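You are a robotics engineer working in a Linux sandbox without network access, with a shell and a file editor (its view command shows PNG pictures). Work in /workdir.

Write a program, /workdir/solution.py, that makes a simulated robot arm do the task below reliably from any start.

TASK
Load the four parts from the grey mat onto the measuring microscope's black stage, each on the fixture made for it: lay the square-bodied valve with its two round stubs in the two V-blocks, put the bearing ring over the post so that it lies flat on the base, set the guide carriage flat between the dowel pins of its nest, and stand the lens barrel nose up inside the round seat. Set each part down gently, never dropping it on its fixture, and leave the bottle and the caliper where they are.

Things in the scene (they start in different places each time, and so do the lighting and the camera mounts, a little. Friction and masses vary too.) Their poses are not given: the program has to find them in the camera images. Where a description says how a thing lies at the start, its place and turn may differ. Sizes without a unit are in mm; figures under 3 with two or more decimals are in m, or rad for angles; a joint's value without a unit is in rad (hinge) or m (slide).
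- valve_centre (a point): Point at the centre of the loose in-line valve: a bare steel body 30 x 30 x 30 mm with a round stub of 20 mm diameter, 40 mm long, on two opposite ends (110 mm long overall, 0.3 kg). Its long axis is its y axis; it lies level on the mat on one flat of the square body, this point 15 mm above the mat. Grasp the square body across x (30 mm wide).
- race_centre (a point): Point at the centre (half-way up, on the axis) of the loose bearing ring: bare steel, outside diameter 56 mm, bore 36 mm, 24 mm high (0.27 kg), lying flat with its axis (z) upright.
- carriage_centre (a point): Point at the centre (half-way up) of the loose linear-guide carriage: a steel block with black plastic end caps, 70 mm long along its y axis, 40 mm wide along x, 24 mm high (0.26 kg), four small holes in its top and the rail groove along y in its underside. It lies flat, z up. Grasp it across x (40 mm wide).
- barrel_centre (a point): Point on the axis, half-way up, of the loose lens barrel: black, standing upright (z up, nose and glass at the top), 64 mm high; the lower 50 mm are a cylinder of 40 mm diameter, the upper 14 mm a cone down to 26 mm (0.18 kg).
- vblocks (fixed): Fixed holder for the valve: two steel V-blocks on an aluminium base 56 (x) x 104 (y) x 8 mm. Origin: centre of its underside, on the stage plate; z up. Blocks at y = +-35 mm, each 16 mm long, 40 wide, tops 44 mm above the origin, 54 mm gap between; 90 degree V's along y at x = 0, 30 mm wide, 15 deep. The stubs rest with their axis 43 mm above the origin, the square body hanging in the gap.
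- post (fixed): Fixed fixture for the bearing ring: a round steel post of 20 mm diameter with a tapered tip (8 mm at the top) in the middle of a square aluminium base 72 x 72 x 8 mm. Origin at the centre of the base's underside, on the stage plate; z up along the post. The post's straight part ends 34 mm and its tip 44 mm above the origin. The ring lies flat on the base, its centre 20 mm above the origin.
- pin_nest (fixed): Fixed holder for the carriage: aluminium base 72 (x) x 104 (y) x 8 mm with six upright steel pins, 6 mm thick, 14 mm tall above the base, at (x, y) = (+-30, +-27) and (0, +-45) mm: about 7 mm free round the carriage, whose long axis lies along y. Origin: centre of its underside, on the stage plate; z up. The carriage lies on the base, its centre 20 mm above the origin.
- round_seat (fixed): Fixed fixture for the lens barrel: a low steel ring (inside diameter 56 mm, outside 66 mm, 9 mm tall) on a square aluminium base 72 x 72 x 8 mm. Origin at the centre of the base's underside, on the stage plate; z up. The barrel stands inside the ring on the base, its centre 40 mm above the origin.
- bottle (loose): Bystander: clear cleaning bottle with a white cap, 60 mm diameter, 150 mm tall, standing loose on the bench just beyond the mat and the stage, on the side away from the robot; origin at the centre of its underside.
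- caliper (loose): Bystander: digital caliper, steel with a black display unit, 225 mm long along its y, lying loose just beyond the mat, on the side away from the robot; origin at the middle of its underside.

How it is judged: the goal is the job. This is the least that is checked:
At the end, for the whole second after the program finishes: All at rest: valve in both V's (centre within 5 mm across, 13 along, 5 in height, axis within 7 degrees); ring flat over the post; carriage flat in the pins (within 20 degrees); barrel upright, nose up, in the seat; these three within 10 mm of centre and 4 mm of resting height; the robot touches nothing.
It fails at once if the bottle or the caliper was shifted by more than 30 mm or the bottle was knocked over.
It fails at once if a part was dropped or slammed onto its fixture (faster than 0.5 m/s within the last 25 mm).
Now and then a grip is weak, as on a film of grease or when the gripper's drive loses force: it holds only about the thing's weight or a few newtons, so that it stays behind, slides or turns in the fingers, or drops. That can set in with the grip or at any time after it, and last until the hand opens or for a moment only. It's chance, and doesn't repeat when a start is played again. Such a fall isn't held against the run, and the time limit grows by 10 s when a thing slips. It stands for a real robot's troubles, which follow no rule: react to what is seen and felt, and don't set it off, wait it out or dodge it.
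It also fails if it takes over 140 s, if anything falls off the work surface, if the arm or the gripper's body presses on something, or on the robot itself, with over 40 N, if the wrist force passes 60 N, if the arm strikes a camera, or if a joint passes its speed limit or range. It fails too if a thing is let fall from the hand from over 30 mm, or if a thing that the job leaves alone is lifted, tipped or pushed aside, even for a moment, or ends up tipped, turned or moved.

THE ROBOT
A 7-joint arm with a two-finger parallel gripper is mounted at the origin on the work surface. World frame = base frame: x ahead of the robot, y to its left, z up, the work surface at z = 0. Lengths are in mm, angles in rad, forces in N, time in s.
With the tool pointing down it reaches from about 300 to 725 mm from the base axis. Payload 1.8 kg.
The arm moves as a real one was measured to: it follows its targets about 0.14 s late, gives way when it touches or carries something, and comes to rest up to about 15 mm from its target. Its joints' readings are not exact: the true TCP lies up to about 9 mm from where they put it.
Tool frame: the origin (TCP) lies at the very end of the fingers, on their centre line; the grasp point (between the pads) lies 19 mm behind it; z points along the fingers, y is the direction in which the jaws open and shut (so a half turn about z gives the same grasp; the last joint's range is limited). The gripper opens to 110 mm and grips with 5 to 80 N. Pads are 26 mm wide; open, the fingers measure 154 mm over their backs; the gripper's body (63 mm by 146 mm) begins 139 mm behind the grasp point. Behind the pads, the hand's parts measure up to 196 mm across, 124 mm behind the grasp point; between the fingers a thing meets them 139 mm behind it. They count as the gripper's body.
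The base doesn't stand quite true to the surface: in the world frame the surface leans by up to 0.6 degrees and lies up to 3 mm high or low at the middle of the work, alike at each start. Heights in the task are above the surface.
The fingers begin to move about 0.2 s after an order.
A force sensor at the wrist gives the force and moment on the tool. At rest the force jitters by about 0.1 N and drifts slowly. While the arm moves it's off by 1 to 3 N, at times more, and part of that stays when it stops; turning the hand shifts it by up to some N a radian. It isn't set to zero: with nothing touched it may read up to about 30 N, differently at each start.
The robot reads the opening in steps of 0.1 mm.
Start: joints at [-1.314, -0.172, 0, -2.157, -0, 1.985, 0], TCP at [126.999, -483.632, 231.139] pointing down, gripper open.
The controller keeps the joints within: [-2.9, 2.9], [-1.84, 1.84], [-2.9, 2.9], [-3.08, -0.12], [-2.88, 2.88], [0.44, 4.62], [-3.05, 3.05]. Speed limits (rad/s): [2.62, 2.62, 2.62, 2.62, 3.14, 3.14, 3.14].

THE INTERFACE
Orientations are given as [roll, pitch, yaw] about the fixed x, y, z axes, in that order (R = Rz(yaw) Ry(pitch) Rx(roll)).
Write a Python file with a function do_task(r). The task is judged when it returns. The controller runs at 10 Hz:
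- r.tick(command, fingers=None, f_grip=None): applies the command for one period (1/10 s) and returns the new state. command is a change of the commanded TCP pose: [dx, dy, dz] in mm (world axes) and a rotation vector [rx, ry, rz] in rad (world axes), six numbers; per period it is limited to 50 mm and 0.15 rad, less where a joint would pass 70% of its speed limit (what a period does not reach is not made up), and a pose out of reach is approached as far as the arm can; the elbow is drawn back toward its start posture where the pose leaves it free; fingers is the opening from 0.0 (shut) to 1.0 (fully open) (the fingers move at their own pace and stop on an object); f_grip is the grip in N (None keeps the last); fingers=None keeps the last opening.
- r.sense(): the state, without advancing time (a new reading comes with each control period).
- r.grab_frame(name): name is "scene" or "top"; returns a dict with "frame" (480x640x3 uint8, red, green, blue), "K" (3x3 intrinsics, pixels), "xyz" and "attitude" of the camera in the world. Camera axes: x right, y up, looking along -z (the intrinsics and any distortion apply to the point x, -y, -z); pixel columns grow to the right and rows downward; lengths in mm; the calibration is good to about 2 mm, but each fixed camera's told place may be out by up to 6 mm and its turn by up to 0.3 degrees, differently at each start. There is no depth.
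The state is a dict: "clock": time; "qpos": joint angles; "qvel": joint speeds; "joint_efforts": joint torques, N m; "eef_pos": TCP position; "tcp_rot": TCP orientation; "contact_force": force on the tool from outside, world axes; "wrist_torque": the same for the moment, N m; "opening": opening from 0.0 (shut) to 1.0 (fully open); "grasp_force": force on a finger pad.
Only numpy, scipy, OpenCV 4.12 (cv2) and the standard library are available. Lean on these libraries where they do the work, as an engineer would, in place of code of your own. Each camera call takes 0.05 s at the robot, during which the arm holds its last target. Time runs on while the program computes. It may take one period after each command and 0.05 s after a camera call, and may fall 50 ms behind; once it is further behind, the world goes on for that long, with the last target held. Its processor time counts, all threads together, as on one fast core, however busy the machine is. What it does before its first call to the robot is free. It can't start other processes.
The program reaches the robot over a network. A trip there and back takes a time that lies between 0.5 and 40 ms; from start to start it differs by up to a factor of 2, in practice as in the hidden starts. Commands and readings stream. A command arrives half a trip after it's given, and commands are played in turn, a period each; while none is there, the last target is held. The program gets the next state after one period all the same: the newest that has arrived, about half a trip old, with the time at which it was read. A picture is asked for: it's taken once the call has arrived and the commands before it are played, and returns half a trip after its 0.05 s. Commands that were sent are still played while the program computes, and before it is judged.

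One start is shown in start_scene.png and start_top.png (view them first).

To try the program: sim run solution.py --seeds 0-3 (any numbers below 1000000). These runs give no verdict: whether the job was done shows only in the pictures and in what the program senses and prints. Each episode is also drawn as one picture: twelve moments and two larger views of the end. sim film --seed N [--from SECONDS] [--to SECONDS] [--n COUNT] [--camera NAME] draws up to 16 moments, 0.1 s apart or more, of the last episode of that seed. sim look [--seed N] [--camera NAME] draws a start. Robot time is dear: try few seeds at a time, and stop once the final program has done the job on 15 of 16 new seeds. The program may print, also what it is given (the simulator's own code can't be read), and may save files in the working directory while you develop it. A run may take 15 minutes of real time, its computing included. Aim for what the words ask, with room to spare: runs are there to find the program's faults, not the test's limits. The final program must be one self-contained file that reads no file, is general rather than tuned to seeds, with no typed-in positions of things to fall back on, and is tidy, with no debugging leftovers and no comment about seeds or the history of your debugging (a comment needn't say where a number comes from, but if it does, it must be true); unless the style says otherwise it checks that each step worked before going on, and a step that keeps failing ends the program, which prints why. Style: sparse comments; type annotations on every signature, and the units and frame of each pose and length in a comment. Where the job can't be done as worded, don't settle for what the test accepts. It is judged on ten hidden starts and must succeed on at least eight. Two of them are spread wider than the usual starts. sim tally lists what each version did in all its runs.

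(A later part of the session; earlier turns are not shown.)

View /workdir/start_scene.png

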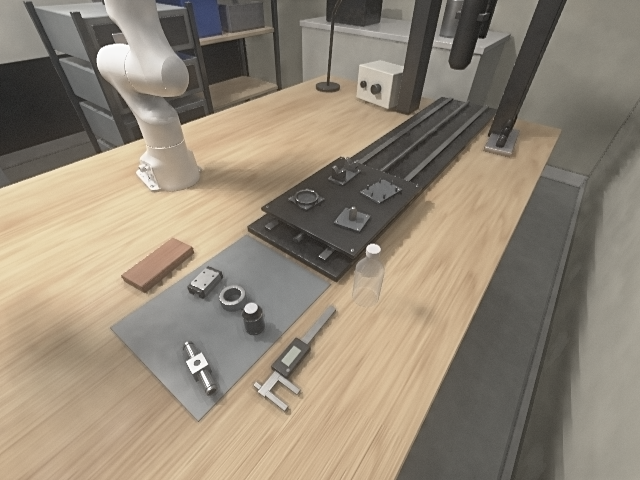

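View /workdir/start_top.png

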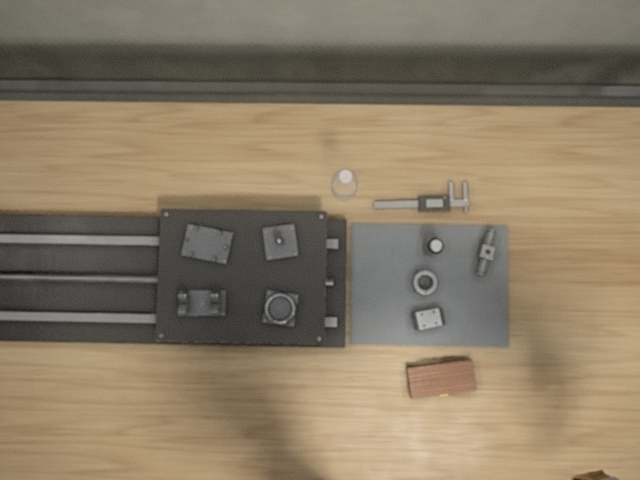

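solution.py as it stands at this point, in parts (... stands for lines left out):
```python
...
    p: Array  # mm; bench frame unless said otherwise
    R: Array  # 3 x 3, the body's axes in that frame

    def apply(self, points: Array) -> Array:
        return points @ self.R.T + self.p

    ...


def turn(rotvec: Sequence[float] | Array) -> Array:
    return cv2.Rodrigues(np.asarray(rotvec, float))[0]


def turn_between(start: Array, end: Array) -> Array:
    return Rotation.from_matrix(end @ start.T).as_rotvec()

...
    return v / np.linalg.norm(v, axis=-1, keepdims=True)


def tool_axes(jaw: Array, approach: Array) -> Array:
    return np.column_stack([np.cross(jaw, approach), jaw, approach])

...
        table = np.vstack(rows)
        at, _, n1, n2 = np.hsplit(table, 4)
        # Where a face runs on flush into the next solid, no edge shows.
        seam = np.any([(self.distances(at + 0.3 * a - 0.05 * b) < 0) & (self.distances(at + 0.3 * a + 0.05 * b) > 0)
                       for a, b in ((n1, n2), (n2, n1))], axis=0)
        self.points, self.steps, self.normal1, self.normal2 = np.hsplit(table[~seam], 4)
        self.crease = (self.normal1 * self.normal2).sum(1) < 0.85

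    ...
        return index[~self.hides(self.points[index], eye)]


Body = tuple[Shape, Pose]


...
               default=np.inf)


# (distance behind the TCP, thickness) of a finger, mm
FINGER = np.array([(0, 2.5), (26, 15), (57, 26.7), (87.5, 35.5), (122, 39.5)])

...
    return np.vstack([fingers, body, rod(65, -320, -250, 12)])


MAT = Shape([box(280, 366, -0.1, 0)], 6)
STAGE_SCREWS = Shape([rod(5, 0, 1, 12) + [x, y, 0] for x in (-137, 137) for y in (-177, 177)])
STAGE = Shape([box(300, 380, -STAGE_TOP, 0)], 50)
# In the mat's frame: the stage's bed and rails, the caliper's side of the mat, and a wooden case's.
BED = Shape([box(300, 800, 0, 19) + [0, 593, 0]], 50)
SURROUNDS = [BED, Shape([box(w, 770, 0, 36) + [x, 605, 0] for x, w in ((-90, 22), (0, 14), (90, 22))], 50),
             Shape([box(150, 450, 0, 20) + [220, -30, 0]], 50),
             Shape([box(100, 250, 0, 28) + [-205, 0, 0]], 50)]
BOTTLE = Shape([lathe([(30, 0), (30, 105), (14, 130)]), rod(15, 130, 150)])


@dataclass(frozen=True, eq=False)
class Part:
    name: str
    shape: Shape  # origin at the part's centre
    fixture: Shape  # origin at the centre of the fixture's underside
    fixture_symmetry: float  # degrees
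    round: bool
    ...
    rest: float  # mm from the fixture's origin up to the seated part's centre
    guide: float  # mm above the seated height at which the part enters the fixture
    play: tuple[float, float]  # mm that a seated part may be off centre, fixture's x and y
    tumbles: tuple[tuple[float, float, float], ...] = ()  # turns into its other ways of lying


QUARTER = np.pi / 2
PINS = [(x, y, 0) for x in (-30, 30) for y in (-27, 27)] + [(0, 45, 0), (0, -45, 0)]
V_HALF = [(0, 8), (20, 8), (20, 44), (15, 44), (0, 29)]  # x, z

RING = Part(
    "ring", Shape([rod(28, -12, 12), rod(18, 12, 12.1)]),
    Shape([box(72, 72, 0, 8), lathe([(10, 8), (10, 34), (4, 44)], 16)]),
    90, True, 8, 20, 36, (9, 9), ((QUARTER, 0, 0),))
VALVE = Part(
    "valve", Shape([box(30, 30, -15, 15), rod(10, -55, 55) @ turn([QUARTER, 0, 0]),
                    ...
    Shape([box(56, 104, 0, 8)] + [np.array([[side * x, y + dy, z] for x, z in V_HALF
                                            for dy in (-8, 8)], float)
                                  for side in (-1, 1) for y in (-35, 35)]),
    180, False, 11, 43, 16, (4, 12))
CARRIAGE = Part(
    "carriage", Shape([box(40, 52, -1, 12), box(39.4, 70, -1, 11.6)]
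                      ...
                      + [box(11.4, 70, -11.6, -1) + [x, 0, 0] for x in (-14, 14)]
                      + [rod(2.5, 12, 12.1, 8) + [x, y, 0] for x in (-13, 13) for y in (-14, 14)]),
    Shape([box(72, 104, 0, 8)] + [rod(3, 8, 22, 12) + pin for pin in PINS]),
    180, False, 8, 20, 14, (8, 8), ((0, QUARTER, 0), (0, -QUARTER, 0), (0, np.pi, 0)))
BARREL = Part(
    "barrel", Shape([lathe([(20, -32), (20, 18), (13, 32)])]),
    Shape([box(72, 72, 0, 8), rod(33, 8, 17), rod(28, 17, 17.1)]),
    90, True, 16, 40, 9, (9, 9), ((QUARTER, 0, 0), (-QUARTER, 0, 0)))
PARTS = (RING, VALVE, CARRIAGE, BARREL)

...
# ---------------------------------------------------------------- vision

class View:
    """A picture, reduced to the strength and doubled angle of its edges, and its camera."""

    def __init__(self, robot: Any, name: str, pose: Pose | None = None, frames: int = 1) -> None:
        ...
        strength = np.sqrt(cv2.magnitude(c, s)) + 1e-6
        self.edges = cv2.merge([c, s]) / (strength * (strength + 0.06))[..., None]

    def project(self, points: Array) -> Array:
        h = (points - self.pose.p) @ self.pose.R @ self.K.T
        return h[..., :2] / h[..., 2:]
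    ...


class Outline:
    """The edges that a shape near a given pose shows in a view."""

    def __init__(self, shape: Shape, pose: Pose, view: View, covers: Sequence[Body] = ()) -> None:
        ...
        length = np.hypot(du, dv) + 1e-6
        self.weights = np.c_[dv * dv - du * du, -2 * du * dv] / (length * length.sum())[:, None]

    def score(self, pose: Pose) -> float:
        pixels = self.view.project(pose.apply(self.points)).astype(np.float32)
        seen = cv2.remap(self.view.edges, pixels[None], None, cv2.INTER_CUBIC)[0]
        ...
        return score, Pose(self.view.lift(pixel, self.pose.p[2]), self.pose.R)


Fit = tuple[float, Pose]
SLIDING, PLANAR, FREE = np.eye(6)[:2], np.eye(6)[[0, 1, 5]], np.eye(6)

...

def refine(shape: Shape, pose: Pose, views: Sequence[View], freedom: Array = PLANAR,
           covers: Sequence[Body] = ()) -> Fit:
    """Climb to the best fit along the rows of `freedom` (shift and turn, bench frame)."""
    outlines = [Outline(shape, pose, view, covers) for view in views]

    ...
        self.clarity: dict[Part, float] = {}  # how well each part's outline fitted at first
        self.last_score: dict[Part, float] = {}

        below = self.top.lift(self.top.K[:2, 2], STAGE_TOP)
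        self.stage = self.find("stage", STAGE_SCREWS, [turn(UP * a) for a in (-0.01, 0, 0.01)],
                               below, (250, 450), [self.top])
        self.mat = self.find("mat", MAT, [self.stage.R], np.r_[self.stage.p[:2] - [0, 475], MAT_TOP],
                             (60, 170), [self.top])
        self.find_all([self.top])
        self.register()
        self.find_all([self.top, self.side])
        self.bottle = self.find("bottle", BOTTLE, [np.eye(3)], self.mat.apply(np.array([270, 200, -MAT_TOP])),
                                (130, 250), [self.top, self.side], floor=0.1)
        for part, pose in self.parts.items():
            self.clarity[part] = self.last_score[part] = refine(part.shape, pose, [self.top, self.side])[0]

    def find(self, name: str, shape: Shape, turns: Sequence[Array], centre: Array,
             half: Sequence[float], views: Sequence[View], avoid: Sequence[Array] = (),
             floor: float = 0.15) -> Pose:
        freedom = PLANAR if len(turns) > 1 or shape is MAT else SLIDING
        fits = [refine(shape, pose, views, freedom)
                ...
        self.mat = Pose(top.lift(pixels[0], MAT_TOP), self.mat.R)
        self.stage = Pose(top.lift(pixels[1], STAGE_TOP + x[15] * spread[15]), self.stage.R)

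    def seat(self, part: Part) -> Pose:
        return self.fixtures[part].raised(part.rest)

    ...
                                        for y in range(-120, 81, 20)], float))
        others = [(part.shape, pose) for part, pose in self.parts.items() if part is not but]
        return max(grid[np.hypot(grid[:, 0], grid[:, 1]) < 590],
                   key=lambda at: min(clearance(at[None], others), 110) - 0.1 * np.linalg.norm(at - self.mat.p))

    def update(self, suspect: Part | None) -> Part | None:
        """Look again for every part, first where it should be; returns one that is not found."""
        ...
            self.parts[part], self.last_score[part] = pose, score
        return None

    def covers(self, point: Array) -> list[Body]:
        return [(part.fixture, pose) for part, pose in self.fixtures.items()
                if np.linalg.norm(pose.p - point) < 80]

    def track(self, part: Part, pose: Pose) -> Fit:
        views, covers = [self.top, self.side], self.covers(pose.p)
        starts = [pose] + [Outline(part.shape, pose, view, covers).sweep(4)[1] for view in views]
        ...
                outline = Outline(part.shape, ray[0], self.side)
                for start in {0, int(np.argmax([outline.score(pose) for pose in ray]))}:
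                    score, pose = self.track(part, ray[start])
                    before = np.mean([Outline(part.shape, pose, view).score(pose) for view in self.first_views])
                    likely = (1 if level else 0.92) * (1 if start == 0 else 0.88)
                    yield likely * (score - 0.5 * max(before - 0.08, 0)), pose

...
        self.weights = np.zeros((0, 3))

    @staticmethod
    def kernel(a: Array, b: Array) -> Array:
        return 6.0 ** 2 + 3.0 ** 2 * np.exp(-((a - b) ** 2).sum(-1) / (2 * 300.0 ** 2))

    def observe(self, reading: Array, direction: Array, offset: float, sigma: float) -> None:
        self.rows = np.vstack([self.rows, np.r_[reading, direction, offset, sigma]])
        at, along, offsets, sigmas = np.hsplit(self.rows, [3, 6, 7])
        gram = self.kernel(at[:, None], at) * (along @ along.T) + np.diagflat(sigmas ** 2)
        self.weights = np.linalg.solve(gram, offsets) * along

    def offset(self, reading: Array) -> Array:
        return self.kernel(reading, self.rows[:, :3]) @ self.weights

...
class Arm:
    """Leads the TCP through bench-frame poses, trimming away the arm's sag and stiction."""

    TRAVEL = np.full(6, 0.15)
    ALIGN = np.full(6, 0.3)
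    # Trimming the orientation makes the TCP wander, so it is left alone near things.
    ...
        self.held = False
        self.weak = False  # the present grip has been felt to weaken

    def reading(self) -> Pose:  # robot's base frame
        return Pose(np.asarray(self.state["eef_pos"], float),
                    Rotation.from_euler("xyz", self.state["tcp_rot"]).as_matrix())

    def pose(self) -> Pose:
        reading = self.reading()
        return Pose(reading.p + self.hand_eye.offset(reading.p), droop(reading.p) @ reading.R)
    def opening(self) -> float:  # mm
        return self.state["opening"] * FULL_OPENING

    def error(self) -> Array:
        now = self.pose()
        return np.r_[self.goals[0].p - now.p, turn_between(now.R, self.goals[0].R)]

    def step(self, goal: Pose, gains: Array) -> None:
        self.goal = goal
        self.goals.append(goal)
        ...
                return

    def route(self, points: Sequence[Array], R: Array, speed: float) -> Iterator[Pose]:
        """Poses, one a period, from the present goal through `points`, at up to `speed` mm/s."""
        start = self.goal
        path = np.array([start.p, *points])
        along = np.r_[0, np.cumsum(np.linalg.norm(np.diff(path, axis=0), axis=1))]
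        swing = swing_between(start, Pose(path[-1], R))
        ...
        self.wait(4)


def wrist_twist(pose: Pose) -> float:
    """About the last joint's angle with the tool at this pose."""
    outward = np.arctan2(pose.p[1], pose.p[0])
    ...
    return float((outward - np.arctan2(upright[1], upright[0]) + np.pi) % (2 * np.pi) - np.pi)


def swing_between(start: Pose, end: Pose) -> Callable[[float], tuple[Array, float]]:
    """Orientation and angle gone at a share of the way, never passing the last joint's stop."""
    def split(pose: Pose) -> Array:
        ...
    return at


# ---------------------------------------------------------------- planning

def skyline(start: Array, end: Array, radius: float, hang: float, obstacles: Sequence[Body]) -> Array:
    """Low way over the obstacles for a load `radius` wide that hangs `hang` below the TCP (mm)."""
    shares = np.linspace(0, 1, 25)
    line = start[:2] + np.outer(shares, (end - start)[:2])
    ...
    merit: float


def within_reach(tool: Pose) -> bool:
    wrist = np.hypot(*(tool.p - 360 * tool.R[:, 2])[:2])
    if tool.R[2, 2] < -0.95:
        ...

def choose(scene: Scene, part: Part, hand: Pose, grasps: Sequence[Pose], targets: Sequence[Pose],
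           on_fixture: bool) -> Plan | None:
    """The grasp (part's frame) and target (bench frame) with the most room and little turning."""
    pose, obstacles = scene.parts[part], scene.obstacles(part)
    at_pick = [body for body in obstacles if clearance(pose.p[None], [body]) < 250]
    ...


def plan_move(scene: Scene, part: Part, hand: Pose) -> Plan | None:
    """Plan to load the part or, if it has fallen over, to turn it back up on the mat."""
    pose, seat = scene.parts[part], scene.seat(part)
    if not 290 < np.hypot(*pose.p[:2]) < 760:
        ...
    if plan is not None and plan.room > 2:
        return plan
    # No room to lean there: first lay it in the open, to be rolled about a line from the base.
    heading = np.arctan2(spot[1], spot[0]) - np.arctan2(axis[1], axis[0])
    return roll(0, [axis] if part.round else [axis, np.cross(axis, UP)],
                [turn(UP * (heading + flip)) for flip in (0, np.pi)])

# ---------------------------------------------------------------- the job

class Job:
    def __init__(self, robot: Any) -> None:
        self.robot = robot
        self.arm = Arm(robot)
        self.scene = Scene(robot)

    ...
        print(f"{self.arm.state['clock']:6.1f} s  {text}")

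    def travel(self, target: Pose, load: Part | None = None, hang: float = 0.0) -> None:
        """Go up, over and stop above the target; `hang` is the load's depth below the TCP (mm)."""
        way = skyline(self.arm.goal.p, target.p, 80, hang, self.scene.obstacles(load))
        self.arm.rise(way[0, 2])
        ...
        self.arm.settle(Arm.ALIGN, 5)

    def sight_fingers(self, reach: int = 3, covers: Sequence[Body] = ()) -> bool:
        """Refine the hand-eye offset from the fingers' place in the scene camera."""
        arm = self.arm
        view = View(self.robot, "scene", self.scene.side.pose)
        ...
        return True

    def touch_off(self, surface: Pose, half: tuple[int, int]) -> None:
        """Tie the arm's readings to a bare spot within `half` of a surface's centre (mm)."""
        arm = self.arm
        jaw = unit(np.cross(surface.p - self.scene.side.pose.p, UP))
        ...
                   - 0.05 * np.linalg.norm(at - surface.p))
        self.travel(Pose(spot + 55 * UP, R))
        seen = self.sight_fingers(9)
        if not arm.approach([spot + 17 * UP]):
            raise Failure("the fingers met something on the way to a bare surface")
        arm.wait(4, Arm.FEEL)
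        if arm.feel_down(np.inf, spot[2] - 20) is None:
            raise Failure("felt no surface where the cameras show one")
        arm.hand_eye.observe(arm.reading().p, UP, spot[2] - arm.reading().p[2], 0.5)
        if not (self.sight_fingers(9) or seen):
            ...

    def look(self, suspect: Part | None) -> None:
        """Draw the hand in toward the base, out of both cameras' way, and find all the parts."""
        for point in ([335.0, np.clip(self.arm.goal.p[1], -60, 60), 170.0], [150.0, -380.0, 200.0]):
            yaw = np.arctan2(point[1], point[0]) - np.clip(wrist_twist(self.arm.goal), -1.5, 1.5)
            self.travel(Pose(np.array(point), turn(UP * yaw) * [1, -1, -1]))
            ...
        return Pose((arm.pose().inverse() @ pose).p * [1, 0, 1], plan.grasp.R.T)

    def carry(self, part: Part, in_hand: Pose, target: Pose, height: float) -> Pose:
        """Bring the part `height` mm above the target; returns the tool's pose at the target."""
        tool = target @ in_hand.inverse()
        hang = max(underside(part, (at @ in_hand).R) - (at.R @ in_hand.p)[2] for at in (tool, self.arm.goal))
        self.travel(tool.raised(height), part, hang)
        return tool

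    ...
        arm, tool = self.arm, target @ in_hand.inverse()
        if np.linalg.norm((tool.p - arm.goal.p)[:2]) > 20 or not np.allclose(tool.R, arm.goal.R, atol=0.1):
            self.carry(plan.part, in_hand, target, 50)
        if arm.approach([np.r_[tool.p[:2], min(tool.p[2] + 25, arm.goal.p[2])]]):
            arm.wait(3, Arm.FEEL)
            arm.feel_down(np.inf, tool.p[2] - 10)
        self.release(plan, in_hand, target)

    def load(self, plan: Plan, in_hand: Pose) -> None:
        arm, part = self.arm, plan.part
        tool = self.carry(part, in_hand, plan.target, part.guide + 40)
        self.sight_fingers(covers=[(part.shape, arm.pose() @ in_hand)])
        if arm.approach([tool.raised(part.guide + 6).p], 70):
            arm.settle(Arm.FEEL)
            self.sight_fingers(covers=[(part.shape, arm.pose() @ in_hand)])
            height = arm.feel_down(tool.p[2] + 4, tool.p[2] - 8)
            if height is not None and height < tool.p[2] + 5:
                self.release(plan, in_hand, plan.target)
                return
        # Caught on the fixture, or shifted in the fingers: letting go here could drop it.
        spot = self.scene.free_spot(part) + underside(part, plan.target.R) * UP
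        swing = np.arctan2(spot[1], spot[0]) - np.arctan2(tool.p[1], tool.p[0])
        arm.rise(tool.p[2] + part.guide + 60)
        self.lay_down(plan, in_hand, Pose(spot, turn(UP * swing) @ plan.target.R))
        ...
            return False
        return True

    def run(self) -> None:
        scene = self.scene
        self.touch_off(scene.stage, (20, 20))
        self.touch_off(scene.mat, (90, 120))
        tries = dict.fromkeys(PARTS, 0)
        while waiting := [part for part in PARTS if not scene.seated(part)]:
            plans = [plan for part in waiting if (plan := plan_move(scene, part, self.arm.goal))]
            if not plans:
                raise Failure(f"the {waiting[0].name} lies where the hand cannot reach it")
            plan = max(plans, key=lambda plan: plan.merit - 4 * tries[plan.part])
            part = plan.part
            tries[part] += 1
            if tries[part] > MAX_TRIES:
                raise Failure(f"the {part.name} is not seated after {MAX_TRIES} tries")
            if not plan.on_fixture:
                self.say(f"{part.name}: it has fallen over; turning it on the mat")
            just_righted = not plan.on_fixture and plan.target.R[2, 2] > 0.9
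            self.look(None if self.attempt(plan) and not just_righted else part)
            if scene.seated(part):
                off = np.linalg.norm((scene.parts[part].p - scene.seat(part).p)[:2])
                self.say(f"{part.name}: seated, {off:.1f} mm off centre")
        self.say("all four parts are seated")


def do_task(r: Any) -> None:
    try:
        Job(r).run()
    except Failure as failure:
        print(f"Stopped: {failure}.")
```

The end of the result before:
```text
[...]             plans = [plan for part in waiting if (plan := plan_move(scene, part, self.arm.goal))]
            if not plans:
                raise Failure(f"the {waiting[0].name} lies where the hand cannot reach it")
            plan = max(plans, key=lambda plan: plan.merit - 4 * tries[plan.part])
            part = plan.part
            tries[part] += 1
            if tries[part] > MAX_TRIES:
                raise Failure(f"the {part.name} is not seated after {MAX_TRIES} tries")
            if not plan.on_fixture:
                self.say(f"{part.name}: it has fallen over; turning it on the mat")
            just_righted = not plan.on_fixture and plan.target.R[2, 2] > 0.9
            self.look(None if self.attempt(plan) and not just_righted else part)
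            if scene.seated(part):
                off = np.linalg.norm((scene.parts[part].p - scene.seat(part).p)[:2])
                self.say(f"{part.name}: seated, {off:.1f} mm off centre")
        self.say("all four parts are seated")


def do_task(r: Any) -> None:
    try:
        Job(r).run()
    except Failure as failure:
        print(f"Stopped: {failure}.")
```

```bash
cd /workdir; python3 - <<'E'
s=open('solution.py').read()
def rep(a,b,n=1):
    global s
    assert s.count(a)>=1,a
    s=s.replace(a,b)
def between(a,b,new):
    global s
    i=s.index(a); j=s.index(b,i); s=s[:i]+new+s[j:]
rep('''        if not arm.approach([spot + 17 * UP]):
            raise Failure("the fingers met something on the way to a bare surface")
        arm.wait(4, Arm.FEEL)
        if arm.feel_down(np.inf, spot[2] - 20) is None:
''','''        arm.approach([spot + 17 * UP])
        arm.wait(4, Arm.FEEL)
        height = arm.feel_down(np.inf, spot[2] - 20)
        if height is None or height > spot[2] + 20:
''')
rep('''        if arm.approach([np.r_[tool.p[:2], min(tool.p[2] + 25, arm.goal.p[2])]]):
            arm.wait(3, Arm.FEEL)
            arm.feel_down(np.inf, tool.p[2] - 10)
''','''        arm.approach([np.r_[tool.p[:2], min(tool.p[2] + 25, arm.goal.p[2])]])
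        arm.wait(3, Arm.FEEL)
        arm.feel_down(np.inf, tool.p[2] - 10)
''')
between("        if arm.approach([tool.raised(part.guide + 6).p], 70):","        # Caught on",'''        if arm.approach([tool.raised(part.guide + 6).p], 70):
            arm.settle(Arm.FEEL)
            self.sight_fingers(covers=[(part.shape, arm.pose() @ in_hand)])
        height = arm.feel_down(tool.p[2] + 4, tool.p[2] - 8)
        if height is not None and height < tool.p[2] + 5:
            self.release(plan, in_hand, plan.target)
            return
''')
rep("TRAVEL = np.full(6, 0.15)","TRAVEL = np.full(6, 0.1)")
between("def swing_between","# ---------------------------------------------------------------- planning",'''def attitude(tool: Pose) -> Array:
    """Lean about x and y, and yaw (rad, bench frame); the yaw never wraps short of the wrist's stop."""
    lean = Rotation.align_vectors(tool.R[:, 2], -UP)[0].as_rotvec()
    return np.r_[lean[:2], azimuth(tool.p) - wrist_twist(tool)]


def from_attitude(angles: Array) -> Array:  # rad, bench frame
    return turn([angles[0], angles[1], 0]) @ turn(UP * angles[2]) * [1, -1, -1]


''')
between("        start = self.goal\n        path","    def move(",'''        path = np.array([self.goal.p, *points])
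        along = np.r_[0, np.cumsum(np.linalg.norm(np.diff(path, axis=0), axis=1))]
        start = attitude(self.goal)
        swing = attitude(Pose(path[-1], R)) - start
        seconds = max(1.5 * along[-1] / speed, np.sqrt(along[-1] / 200), 0.2, abs(swing[2]) / 0.75)
        seconds += 0.9 * np.hypot(*swing[:2]) + 0.5 * max(np.hypot(*swing[:2]) - 0.8, 0)
        for u in np.linspace(0, 1, int(np.ceil(10 * seconds)) + 1)[1:]:
            u = u * u * (3 - 2 * u)
            point = np.array([np.interp(u * along[-1], along, axis) for axis in path.T])
            yield Pose(point, from_attitude(start + u * swing))

''')
rep("0.9 * np.hypot(*swing[:2]) + 0.5 * max(np.hypot(*swing[:2]) - 0.8, 0)","1.4 * np.hypot(*swing[:2])  # leaning swings the whole forearm")
between("def wrist_twist","def attitude",'''def wrist_twist(tool: Pose) -> float:
    """About the last joint's angle (rad) with the tool at this pose (mm, bench frame)."""
    x_axis = Rotation.align_vectors(-UP, tool.R[:, 2])[0].apply(tool.R[:, 0])
    return (azimuth(tool.p) - azimuth(x_axis) + np.pi) % (2 * np.pi) - np.pi


''')
rep("def tool_axes(",'''def azimuth(v: Array) -> float:  # rad about z
    return float(np.arctan2(v[1], v[0]))


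def tool_axes(''')
rep("np.arctan2(spot[1], spot[0]) - np.arctan2(axis[1], axis[0])","azimuth(spot) - azimuth(axis)")
rep("np.arctan2(spot[1], spot[0]) - np.arctan2(tool.p[1], tool.p[0])","azimuth(spot) - azimuth(tool.p)")
between("        for point in ([335.0","            missing =",'''        for point in np.array([[335, np.clip(self.arm.goal.p[1], -60, 60), 170], [150, -380, 200]], float):
            yaw = azimuth(point) - np.clip(wrist_twist(self.arm.goal), -1.5, 1.5)
            self.travel(Pose(point, from_attitude(np.array([0, 0, yaw]))))
''')
rep("Callable, ","")
between("    def run(self)","def do_task",'''    def run(self) -> None:
        scene = self.scene
        self.touch_off(scene.stage, (20, 20))
        self.touch_off(scene.mat, (90, 120))
        tries = dict.fromkeys(PARTS, 0)
        doubtful: set[Part] = set()
        while waiting := [part for part in PARTS if part in doubtful or not scene.seated(part)]:
            plans = [plan for part in waiting if (plan := plan_move(scene, part, self.arm.goal))]
            if not plans:
                raise Failure(f"the {waiting[0].name} lies where the hand cannot reach it")
            plan = max(plans, key=lambda plan: plan.merit - 4 * tries[plan.part])
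            part = plan.part
            tries[part] += 1
            if tries[part] > MAX_TRIES:
                raise Failure(f"the {part.name} is not seated after {MAX_TRIES} tries")
            if not plan.on_fixture:
                self.say(f"{part.name}: it has fallen over; turning it on the mat")
            went_well = self.attempt(plan)
            just_righted = not plan.on_fixture and plan.target.R[2, 2] > 0.9
            self.look(part if just_righted or not went_well else None)
            # A part that fell into its fixture and is not clearly seen there is set once more.
            unclear = not went_well and scene.last_score[part] < 0.8 * scene.clarity[part]
            doubtful = doubtful ^ {part} if unclear and scene.seated(part) else doubtful - {part}
            if scene.seated(part) and part not in doubtful:
                off = np.linalg.norm((scene.parts[part].p - scene.seat(part).p)[:2])
                self.say(f"{part.name}: seated, {off:.1f} mm off centre")
        self.say("all four parts are seated")


''')
rep('''            doubtful = doubtful ^ {part} if unclear and scene.seated(part) else doubtful - {part}
            if scene.seated(part) and part not in doubtful:
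''','''            if unclear and scene.seated(part) and part not in doubtful:
                doubtful.add(part)
                continue
            doubtful.discard(part)
            if scene.seated(part):
''')
# readability and unit comments
rep("90, True, 8, 20, 36, (9, 9), ((QUARTER, 0, 0),))","fixture_symmetry=90, round=True, reach=8, rest=20, guide=36, play=(9, 9),\n    tumbles=((QUARTER, 0, 0),))")
rep("180, False, 11, 43, 16, (4, 12))","fixture_symmetry=180, round=False, reach=11, rest=43, guide=16, play=(4, 12))")
rep("180, False, 8, 20, 14, (8, 8), ((0","fixture_symmetry=180, round=False, reach=8, rest=20, guide=14, play=(8, 8),\n    tumbles=((0")
rep("90, True, 16, 40, 9, (9, 9), ((Q","fixture_symmetry=90, round=True, reach=16, rest=40, guide=9, play=(9, 9),\n    tumbles=((Q")
rep("(0, 45, 0), (0, -45, 0)]\n","(0, 45, 0), (0, -45, 0)]  # mm, nest's frame\n")
rep("(0, 29)]  # x, z","(0, 29)]  # x, z in mm, V-blocks' frame")
rep("# origin at the part's centre","# mm; origin at the part's centre"); rep("# origin at the centre of the fixture's","# mm; origin at the centre of the fixture's")
rep("# turns into its other ways of lying","# rad; turns into its other ways of lying")
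rep("# (distance behind the TCP, thickness) of a finger, mm","# A finger's thickness by distance behind the TCP: (distance, thickness) in mm, tool frame.")
rep("MAT = Shape(","# mm, each about its own centre: on top of the mat and the stage, under the bottle.\nMAT = Shape(")
rep("# In the mat's frame: the stage's bed and rails, the caliper's side of the mat, and a wooden case's.","# mm, mat's frame: the stage's bed and its rails, and strips beside the mat where other things lie.")
b="BOTTLE = Shape([lathe([(30, 0), (30, 105), (14, 130)]), rod(15, 130, 150)])\n"; rep(b,""); rep("# mm, mat's frame: the stage's bed",b+"# mm, mat's frame: the stage's bed")
rep("floor: float = 0.15)","least: float = 0.15)"); rep("< floor:","< least:"); rep("floor=0.1","least=0.1")
rep('''             least: float = 0.15) -> Pose:
''','''             least: float = 0.15) -> Pose:
        """The shape's pose within `half` of `centre` and clear of `avoid` (mm, bench frame)."""
''')
between("        below = self.top.lift","    def find(",'''        below = self.top.lift(self.top.K[:2, 2], STAGE_TOP)
        self.stage = self.find("stage", STAGE_SCREWS, [turn(UP * a) for a in (-0.01, 0, 0.01)],
                               below, (250, 450), [self.top])
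        beside = np.r_[self.stage.p[:2] - [0, 475], MAT_TOP]
        self.mat = self.find("mat", MAT, [self.stage.R], beside, (60, 170), [self.top])
        self.find_all([self.top])
        self.register()
        views = [self.top, self.side]
        self.find_all(views)
        beyond = self.mat.apply(np.array([270, 200, -MAT_TOP]))
        self.bottle = self.find("bottle", BOTTLE, [np.eye(3)], beyond, (130, 250), views, least=0.1)
        for part, pose in self.parts.items():
            self.clarity[part] = self.last_score[part] = refine(part.shape, pose, views)[0]

''')
rep("def apply(self, points: Array) -> Array:","def apply(self, points: Array) -> Array:  # mm, from the body's frame into the pose's")
rep("-> Array:\n    return cv2.Rodrigues","-> Array:  # rad\n    return cv2.Rodrigues")
rep("def turn_between(start: Array, end: Array) -> Array:","def turn_between(start: Array, end: Array) -> Array:  # rad, about the outer frame's axes")
rep("def project(self, points: Array) -> Array:","def project(self, points: Array) -> Array:  # mm, bench frame, to pixels")
rep('"""A picture, reduced to the strength and doubled angle of its edges, and its camera."""','"""A picture\'s edges (strength and doubled angle) and its camera\'s pose (mm, bench frame)."""')
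rep('"""The edges that a shape near a given pose shows in a view."""','"""The edges that a shape near a given pose (mm, bench frame) shows in a view."""')
rep("def score(self, pose: Pose) -> float:","def score(self, pose: Pose) -> float:  # mm, bench frame")
rep('"""Climb to the best fit along the rows of `freedom` (shift and turn, bench frame)."""','"""Climb from a pose (mm, bench frame) to the best fit along the twists in `freedom`."""')
rep("Body = tuple[Shape, Pose]","Body = tuple[Shape, Pose]  # mm, bench frame")
rep("Fit = tuple[float, Pose]","Fit = tuple[float, Pose]  # score, and pose in mm, bench frame")
rep("def seat(self, part: Part) -> Pose:","def seat(self, part: Part) -> Pose:  # mm, bench frame")
rep("def covers(self, point: Array) -> list[Body]:","def covers(self, point: Array) -> list[Body]:  # mm, bench frame")
rep("def track(self, part: Part, pose: Pose) -> Fit:","def track(self, part: Part, pose: Pose) -> Fit:  # mm, bench frame")
rep("def kernel(a: Array, b: Array) -> Array:","def kernel(a: Array, b: Array) -> Array:  # mm, base frame")
rep("offset: float, sigma: float) -> None:\n",'offset: float, sigma: float) -> None:\n        """Add the offset measured along one direction at a TCP reading (mm, base frame)."""\n')
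rep("def offset(self, reading: Array) -> Array:","def offset(self, reading: Array) -> Array:  # mm, base frame")
rep("# robot's base frame","# mm, robot's base frame")
rep("def pose(self) -> Pose:","def pose(self) -> Pose:  # mm, bench frame")
rep("def error(self) -> Array:","def error(self) -> Array:  # mm and rad, bench frame")
rep("def step(self, goal: Pose, gains: Array) -> None:","def step(self, goal: Pose, gains: Array) -> None:  # mm, bench frame")
rep('"""Poses, one a period, from the present goal through `points`, at up to `speed` mm/s."""','"""A pose a period from the present goal through `points` (mm, bench frame), at `speed` mm/s."""')
rep("def within_reach(tool: Pose) -> bool:","def within_reach(tool: Pose) -> bool:  # mm, bench frame")
rep('"""Low way over the obstacles for a load `radius` wide that hangs `hang` below the TCP (mm)."""','"""Lowest way for a load of `radius` that hangs `hang` below the TCP (mm, bench frame)."""')
rep('"""The grasp (part\'s frame) and target (bench frame) with the most room and little turning."""','"""Pick the grasp (mm, part\'s frame) and target with the most room and the least turning.\n\n    The hand and the targets are in mm, bench frame.\n    """')
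rep('"""Plan to load the part or, if it has fallen over, to turn it back up on the mat."""','"""Plan to load the part, or to right it on the mat; the hand is in mm, bench frame."""')
rep('"""Go up, over and stop above the target; `hang` is the load\'s depth below the TCP (mm)."""','"""Go up, over and stop above the target (mm, bench frame); the load hangs `hang` mm down."""')
rep('"""Refine the hand-eye offset from the fingers\' place in the scene camera."""','"""Refine the hand-eye offset from the fingers, sought within `reach` pixels."""')
rep("of a surface's centre (mm).","of a surface (mm, bench frame).")
rep("class Job:\n",'class Job:\n    """Below, `in_hand` is a part\'s pose in the tool frame, `target` in the bench frame (mm)."""\n\n')
rep('''returns the tool's pose at the target."""''','''returns the tool's pose there (bench frame)."""''')
rep('''        seam = np.any([(self.distances(at + 0.3 * a - 0.05 * b) < 0) & (self.distances(at + 0.3 * a + 0.05 * b) > 0)
''','''        seam = np.any([(self.distances(at + 0.3 * a - 0.05 * b) < 0)
                       & (self.distances(at + 0.3 * a + 0.05 * b) > 0)
''')
rep('''before = np.mean([Outline(part.shape, pose, view).score(pose) for view in self.first_views])''','''before = np.mean([Outline(part.shape, pose, view).score(pose)
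                                      for view in self.first_views])''')
rep('''        hang = max(underside(part, (at @ in_hand).R) - (at.R @ in_hand.p)[2] for at in (tool, self.arm.goal))
''','''        hang = max(underside(part, at.R @ in_hand.R) - at.R[2] @ in_hand.p for at in (tool, self.arm.goal))
''')
rep('''                   key=lambda at: min(clearance(at[None], others), 110) - 0.1 * np.linalg.norm(at - self.mat.p))''','''                   key=lambda at: min(clearance(at[None], others), 110)
                   - 0.1 * np.linalg.norm(at - self.mat.p))''')
open('solution.py','w').write(s)
E
awk 'length>108{print FILENAME": "FNR": "length}' solution.py; wc -l solution.py; sed -n '505,745p' solution.py
(cat solution.py; echo 'WEAK=False;SCRIPTS=[dict(ring=.3,valve=.75),dict(valve=.3,ring=.8),dict(barrel=.9,ring=.55)]'; cat dev/hook_drop.py dev/rec.py) > dev/run.py; sim run dev/run.py --seeds 15-17
```

```text
997 solution.py
                                   others, 3, 190)):
                pixel = self.top.project(rough.p)
                ray = [Pose(self.top.lift(pixel, self.floor(rough.p) + depth + rise), rough.R)
                       for rise in range(0, 37, 4)]
                outline = Outline(part.shape, ray[0], self.side)
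                for start in {0, int(np.argmax([outline.score(pose) for pose in ray]))}:
                    score, pose = self.track(part, ray[start])
                    before = np.mean([Outline(part.shape, pose, view).score(pose)
                                      for view in self.first_views])
                    likely = (1 if level else 0.92) * (1 if start == 0 else 0.88)
                    yield likely * (score - 0.5 * max(before - 0.08, 0)), pose


# ---------------------------------------------------------------- arm

class HandEye:
    """Gaussian-process estimate of what to add to a TCP reading to get the bench frame (mm)."""

    def __init__(self) -> None:
        self.rows = np.zeros((0, 8))  # reading, direction, offset along it, its uncertainty
        self.weights = np.zeros((0, 3))

    @staticmethod
    def kernel(a: Array, b: Array) -> Array:  # mm, base frame
        return 6.0 ** 2 + 3.0 ** 2 * np.exp(-((a - b) ** 2).sum(-1) / (2 * 300.0 ** 2))

    def observe(self, reading: Array, direction: Array, offset: float, sigma: float) -> None:
        """Add the offset measured along one direction at a TCP reading (mm, base frame)."""
        self.rows = np.vstack([self.rows, np.r_[reading, direction, offset, sigma]])
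        at, along, offsets, sigmas = np.hsplit(self.rows, [3, 6, 7])
        gram = self.kernel(at[:, None], at) * (along @ along.T) + np.diagflat(sigmas ** 2)
        self.weights = np.linalg.solve(gram, offsets) * along

    def offset(self, reading: Array) -> Array:  # mm, base frame
        return self.kernel(reading, self.rows[:, :3]) @ self.weights


def droop(point: Array) -> Array:  # mm, bench frame
    return turn(DROOP * unit(np.cross(UP, point)))


class Arm:
    """Leads the TCP through bench-frame poses, trimming away the arm's sag and stiction."""

    TRAVEL = np.full(6, 0.1)
    ALIGN = np.full(6, 0.3)
    # Trimming the orientation makes the TCP wander, so it is left alone near things.
    FINE = np.array([0.3, 0.3, 0.25, 0, 0, 0.2])
    FEEL = np.array([0.3, 0.3, 0, 0, 0, 0.2])
    HOLD = np.zeros(6)

    def __init__(self, robot: Any) -> None:
        self.robot = robot
        self.state = robot.sense()
        self.hand_eye = HandEye()
        self.goal, self.sent = self.pose(), self.reading()
        self.goals = deque([self.goal] * 3, maxlen=3)  # the arm runs two periods behind
        self.forces = deque([self.state["contact_force"][2]], maxlen=4)
        self.trim = np.zeros(6)  # integral action: mm and rad, bench axes
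        self.push = np.zeros(3)  # proportional action, radial only as sideways it rings: mm
        self.gap = FULL_OPENING  # mm, as ordered
        self.held = False
        self.weak = False  # the present grip has been felt to weaken

    def reading(self) -> Pose:  # mm, robot's base frame
        return Pose(np.asarray(self.state["eef_pos"], float),
                    Rotation.from_euler("xyz", self.state["tcp_rot"]).as_matrix())

    def pose(self) -> Pose:  # mm, bench frame
        reading = self.reading()
        return Pose(reading.p + self.hand_eye.offset(reading.p), droop(reading.p) @ reading.R)

    def opening(self) -> float:  # mm
        return self.state["opening"] * FULL_OPENING

    def error(self) -> Array:  # mm and rad, bench frame
        now = self.pose()
        return np.r_[self.goals[0].p - now.p, turn_between(now.R, self.goals[0].R)]

    def step(self, goal: Pose, gains: Array) -> None:  # mm, bench frame
        self.goal = goal
        self.goals.append(goal)
        order = Pose(goal.p - self.hand_eye.offset(goal.p) + self.trim[:3] + self.push,
                     turn(self.trim[3:]) @ droop(goal.p).T @ goal.R)
        change = np.r_[order.p - self.sent.p, turn_between(self.sent.R, order.R)]
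        self.state = self.robot.tick(change, fingers=self.gap / FULL_OPENING, f_grip=GRIP)
        self.sent = order
        self.forces.append(self.state["contact_force"][2])
        limit = np.repeat([6.0, 0.03], 3)
        correction = gains * np.clip(self.error(), -limit, limit)
        self.trim += correction
        if gains.any():
            outward = unit(goal.p * [1, 1, 0])
            self.push = 2.2 * (correction[:3] @ outward) * outward
        if self.held and self.opening() < 12:
            self.held = False
            raise Setback("it slipped out of the fingers")

    def wait(self, periods: int, gains: Array = HOLD) -> None:
        for _ in range(periods):
            self.step(self.goal, gains)

    def settle(self, gains: Array, tolerance: float = 1.2, periods: int = 10) -> None:  # mm
        self.wait(2, gains)
        for _ in range(periods):
            self.wait(1, gains)
            if np.abs(self.error()[:3] * (gains[:3] > 0)).max() < tolerance:
                return

    def route(self, points: Sequence[Array], R: Array, speed: float) -> Iterator[Pose]:
        """A pose a period from the present goal through `points` (mm, bench frame), at `speed` mm/s."""
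        path = np.array([self.goal.p, *points])
        along = np.r_[0, np.cumsum(np.linalg.norm(np.diff(path, axis=0), axis=1))]
        start = attitude(self.goal)
        swing = attitude(Pose(path[-1], R)) - start
        seconds = max(1.5 * along[-1] / speed, np.sqrt(along[-1] / 200), 0.2, abs(swing[2]) / 0.75)
        seconds += 1.4 * np.hypot(*swing[:2])  # leaning swings the whole forearm
        for u in np.linspace(0, 1, int(np.ceil(10 * seconds)) + 1)[1:]:
            u = u * u * (3 - 2 * u)
            point = np.array([np.interp(u * along[-1], along, axis) for axis in path.T])
            yield Pose(point, from_attitude(start + u * swing))

    def move(self, points: Sequence[Array], R: Array, speed: float) -> None:  # mm, bench frame; mm/s
        for goal in self.route(points, R, speed):
            self.step(goal, self.TRAVEL)
            if self.held and not self.weak and self.state["grasp_force"] < GRIP / 2:
                self.weak = True
                raise WeakGrip

    def rise(self, z: float) -> None:  # mm, bench frame
        if z > self.goal.p[2]:
            self.move([np.r_[self.goal.p[:2], z]], self.goal.R, 200)

    def approach(self, points: Sequence[Array], speed: float = 110) -> bool:  # mm, mm/s
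        """Go down through the points (bench frame); False if something is in the way."""
        free = np.mean(self.forces)
        for goal in self.route(points, self.goal.R, speed):
            self.step(goal, self.FINE)
            if self.forces[-1] - free > 6:
                self.relax()
                return False
        return True

    def feel_down(self, high: float, low: float) -> float | None:
        """Go down gently until stopped; the TCP's height there, or None (mm, bench frame).

        Above `high` it takes a firmer push, so that a part can slide in along its guides.
        """
        free = np.mean(self.forces)
        while self.pose().p[2] > low and self.goal.p[2] > low - 25:
            touching = self.forces[-1] - free > 2
            self.step(self.goal.raised(-2.2), self.HOLD if touching else self.FEEL)
            firm = 2.5 if self.pose().p[2] < high else 7.0
            if self.forces[-1] - free > firm:
                self.wait(2)
                if self.forces[-1] - free > 0.7 * firm:
                    height = self.pose().p[2]
                    self.relax()
                    return height
        return None

    def relax(self) -> None:
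        self.goal = Pose(np.r_[self.goal.p[:2], self.pose().p[2] - 1], self.goal.R)
        self.wait(2)

    def set_gap(self, gap: float) -> None:  # mm
        self.held = self.weak = False
        self.gap = gap
        self.wait(4)


def wrist_twist(tool: Pose) -> float:
    """About the last joint's angle (rad) with the tool at this pose (mm, bench frame)."""
    x_axis = Rotation.align_vectors(-UP, tool.R[:, 2])[0].apply(tool.R[:, 0])
    return (azimuth(tool.p) - azimuth(x_axis) + np.pi) % (2 * np.pi) - np.pi


def attitude(tool: Pose) -> Array:
    """Lean about x and y, and yaw (rad, bench frame); the yaw never wraps short of the wrist's stop."""
    lean = Rotation.align_vectors(tool.R[:, 2], -UP)[0].as_rotvec()
    return np.r_[lean[:2], azimuth(tool.p) - wrist_twist(tool)]


def from_attitude(angles: Array) -> Array:  # rad, bench frame
    return turn([angles[0], angles[1], 0]) @ turn(UP * angles[2]) * [1, -1, -1]


# ---------------------------------------------------------------- planning

def skyline(start: Array, end: Array, radius: float, hang: float, obstacles: Sequence[Body]) -> Array:
    """Lowest way for a load of `radius` that hangs `hang` below the TCP (mm, bench frame)."""
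    shares = np.linspace(0, 1, 25)
    line = start[:2] + np.outer(shares, (end - start)[:2])
    heights = np.full(len(shares), MAT_TOP)
    for shape, pose in obstacles:
        corners = pose.apply(shape.corners)
        footprint = cv2.convexHull(corners[:, :2].astype(np.float32))
        near = [cv2.pointPolygonTest(footprint, tuple(point), True) > -radius for point in line]
        heights[near] = np.maximum(heights[near], corners[:, 2].max())
    heights += HEADROOM + hang
    heights[[0, -1]] = np.maximum(heights[[0, -1]], [start[2], end[2]])
    hull = ConvexHull(np.c_[np.r_[shares, 0, 1], np.r_[heights, -1, -1]]).vertices
    return np.c_[line, heights][np.sort(hull[hull < len(shares)])]


@dataclass(frozen=True)
class Plan:
    part: Part
    grasp: Pose  # the TCP in the part's frame, mm
    width: float  # mm between the pads when gripping
    gap: float  # mm of opening on the way down
    target: Pose  # where the part is to go: mm, bench frame
    on_fixture: bool
    room: float  # mm around the hand as it grips
    merit: float


def within_reach(tool: Pose) -> bool:  # mm, bench frame
    wrist = np.hypot(*(tool.p - 360 * tool.R[:, 2])[:2])
    if tool.R[2, 2] < -0.95:
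        return abs(wrist_twist(tool)) < 2.4
    return abs(wrist_twist(tool)) < 2.0 and 380 < wrist < 660


def choose(scene: Scene, part: Part, hand: Pose, grasps: Sequence[Pose], targets: Sequence[Pose],
           on_fixture: bool) -> Plan | None:
    """Pick the grasp (mm, part's frame) and target with the most room and the least turning.

    The hand and the targets are in mm, bench frame.
    """
    pose, obstacles = scene.parts[part], scene.obstacles(part)
    at_pick = [body for body in obstacles if clearance(pose.p[None], [body]) < 250]
    at_place = [body for body in obstacles if body[0] not in (STAGE, part.fixture) or not on_fixture]
    place_room: dict[tuple[float, ...], float] = {}
    plans = []
    for grasp in grasps:
        pick = pose @ grasp
        if not within_reach(pick):
            continue
        width = float(np.ptp(part.shape.corners @ grasp.R[:, 1]))
        hands = {margin: hand_points(width + 2 * margin) for margin in (5, 8, 12)}
seed 15: ran (87.92 s, 5.46 s of it while the program computed)
  peaks (forces smoothed over 0.04 s; joint_speed as a share of its limit): {'wrist_N': 9.8, 'joint_speed': 0.47}
  printed:
      INJECT ring [450. 189. 149.]
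      22.0 s  ring: it slipped out of the fingers
      found ring [393. 166.  75.] [0. 0. 1.] 0.92 None
      37.6 s  barrel: seated, 2.1 mm off centre
      INJECT valve [ 570. -156.   76.]
      44.9 s  valve: it slipped out of the fingers
      found valve [622. -67.  20.] [-0.12 -0.11  0.99] 0.74 None
      59.7 s  carriage: seated, 1.0 mm off centre
      73.8 s  valve: seated, 3.1 mm off centre
      86.3 s  ring: seated, 2.0 mm off centre
      86.3 s  all four parts are seated
    log 50175_0
seed 16: ran (126.14 s, 7.22 s of it while the program computed)
  peaks (forces smoothed over 0.04 s; joint_speed as a share of its limit): {'wrist_N': 8.99, 'joint_speed': 0.52}
  printed:
      INJECT barrel [455.  44. 132.]
      20.9 s  barrel: it slipped out of the fingers
      found barrel [556.  -5.  82.] [ 0.01 -1.    0.  ] 0.64 None
      INJECT ring [561.  74. 142.]
      30.3 s  ring: it slipped out of the fingers
      found ring [567. 154.  74.] [0. 0. 1.] 0.99 None
      46.8 s  carriage: seated, 4.1 mm off centre
      60.9 s  valve: seated, 2.6 mm off centre
      73.6 s  ring: seated, 0.7 mm off centre
      73.6 s  barrel: it has fallen over; turning it on the mat
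      81.5 s  barrel: the grip weakened, so it is back where it was
      found barrel [552.  -5.  82.] [ 0.03 -1.    0.  ] 0.62 None
      85.1 s  barrel: it has fallen over; turning it on the mat
      found barrel [ 533. -230.   34.] [0. 0. 1.] 0.97 None
     109.6 s  barrel: the grip weakened, so it is back where it was
      found barrel [ 533. -230.   34.] [0. 0. 1.] 0.99 None
     124.5 s  barrel: seated, 3.5 mm off centre
     124.5 s  all four parts are seated
    log 50525_0
seed 17: stopped at 141.71 s: the program stopped with an error, or used up its computing time (141.71 s, 17.42 s of it while the program computed)
  peaks (forces smoothed over 0.04 s; joint_speed as a share of its limit): {'wrist_N': 9.53, 'joint_speed': 0.48}
  printed:
    Traceback (most recent call last):
      File "/workdir/dev/run.py", line 1048, in do_task
        pickle.dump(rec.log,open(f'/workdir/logs/{k}_{n}.pkl','wb')); print('log',f'{k}_{n}')
        ~~~~~~~~~~~^^^^^^^^^^^^^^^^^^^^^^^^^^^^^^^^^^^^^^^^^^^^^^^^^
    OSError: [Errno 27] File too large
      INJECT barrel [576.  84. 129.]
      21.0 s  barrel: it slipped out of the fingers
      found barrel [509.  71.  82.] [-0.84 -0.54  0.  ] 0.57 None
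      INJECT ring [519.  29. 132.]
      31.6 s  ring: it slipped out of the fingers
      found ring [ 615. -300.   14.] [0. 0. 1.] 0.05 ring
      found ring [552. -85.  24.] [ 0.03  1.   -0.03] 0.69 None
      55.4 s  carriage: seated, 0.8 mm off centre
      59.4 s  barrel: the fingers closed to 20 mm
      found barrel [558. 188.  87.] [-0.05  0.08  1.  ] 0.46 None
      67.3 s  barrel: the fingers closed to 20 mm
      found barrel [561. 192.  85.] [-0.13  0.09  0.99] 0.48 None
      69.9 s  ring: it has fallen over; turning it on the mat
      76.8 s  ring: the fingers closed to 60 mm
      found ring [561. -87.  24.] [ 0.06  1.   -0.03] 0.68 None
      80.3 s  ring: it has fallen over; turning it on the mat
      86.5 s  ring: the fingers closed to 59 mm
      found ring [570. -92.  24.] [ 0.04  1.   -0.03] 0.62 None
     104.1 s  valve: seated, 1.8 mm off centre
     104.1 s  ring: it has fallen over; turning it on the mat
     108.9 s  ring: the fingers closed to 61 mm
      found ring [584. -95.  30.] [0.64 0.77 0.  ] 0.6 None
     111.4 s  ring: it has fallen over; turning it on the mat
     116.2 s  ring: the fingers closed to 61 mm
      found ring [586. -98.  30.] [0.63 0.78 0.  ] 0.56 None
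     123.8 s  barrel: the fingers closed to 20 mm
      found barrel [595. 232.  78.] [ 0.94  0.33 -0.13] 0.6 None
     126.5 s  ring: it has fallen over; turning it on the mat
     131.8 s  ring: the fingers closed to 61 mm
      found ring [ 592. -101.   30.] [0.66 0.75 0.01] 0.79 None
     134.2 s  ring: it has fallen over; turning it on the mat
     139.0 s  ring: the fingers closed to 61 mm
      found ring [ 593. -103.   30.] [0.69 0.72 0.02] 0.77 None
    Stopped the ring is not seated after 7 tries
seed 15 drawn, picture: /workdir/pics/film_39_15.png
seed 16 drawn, picture: /workdir/pics/film_39_16.png
seed 17 drawn, picture: /workdir/pics/film_39_17.png
3 run
```

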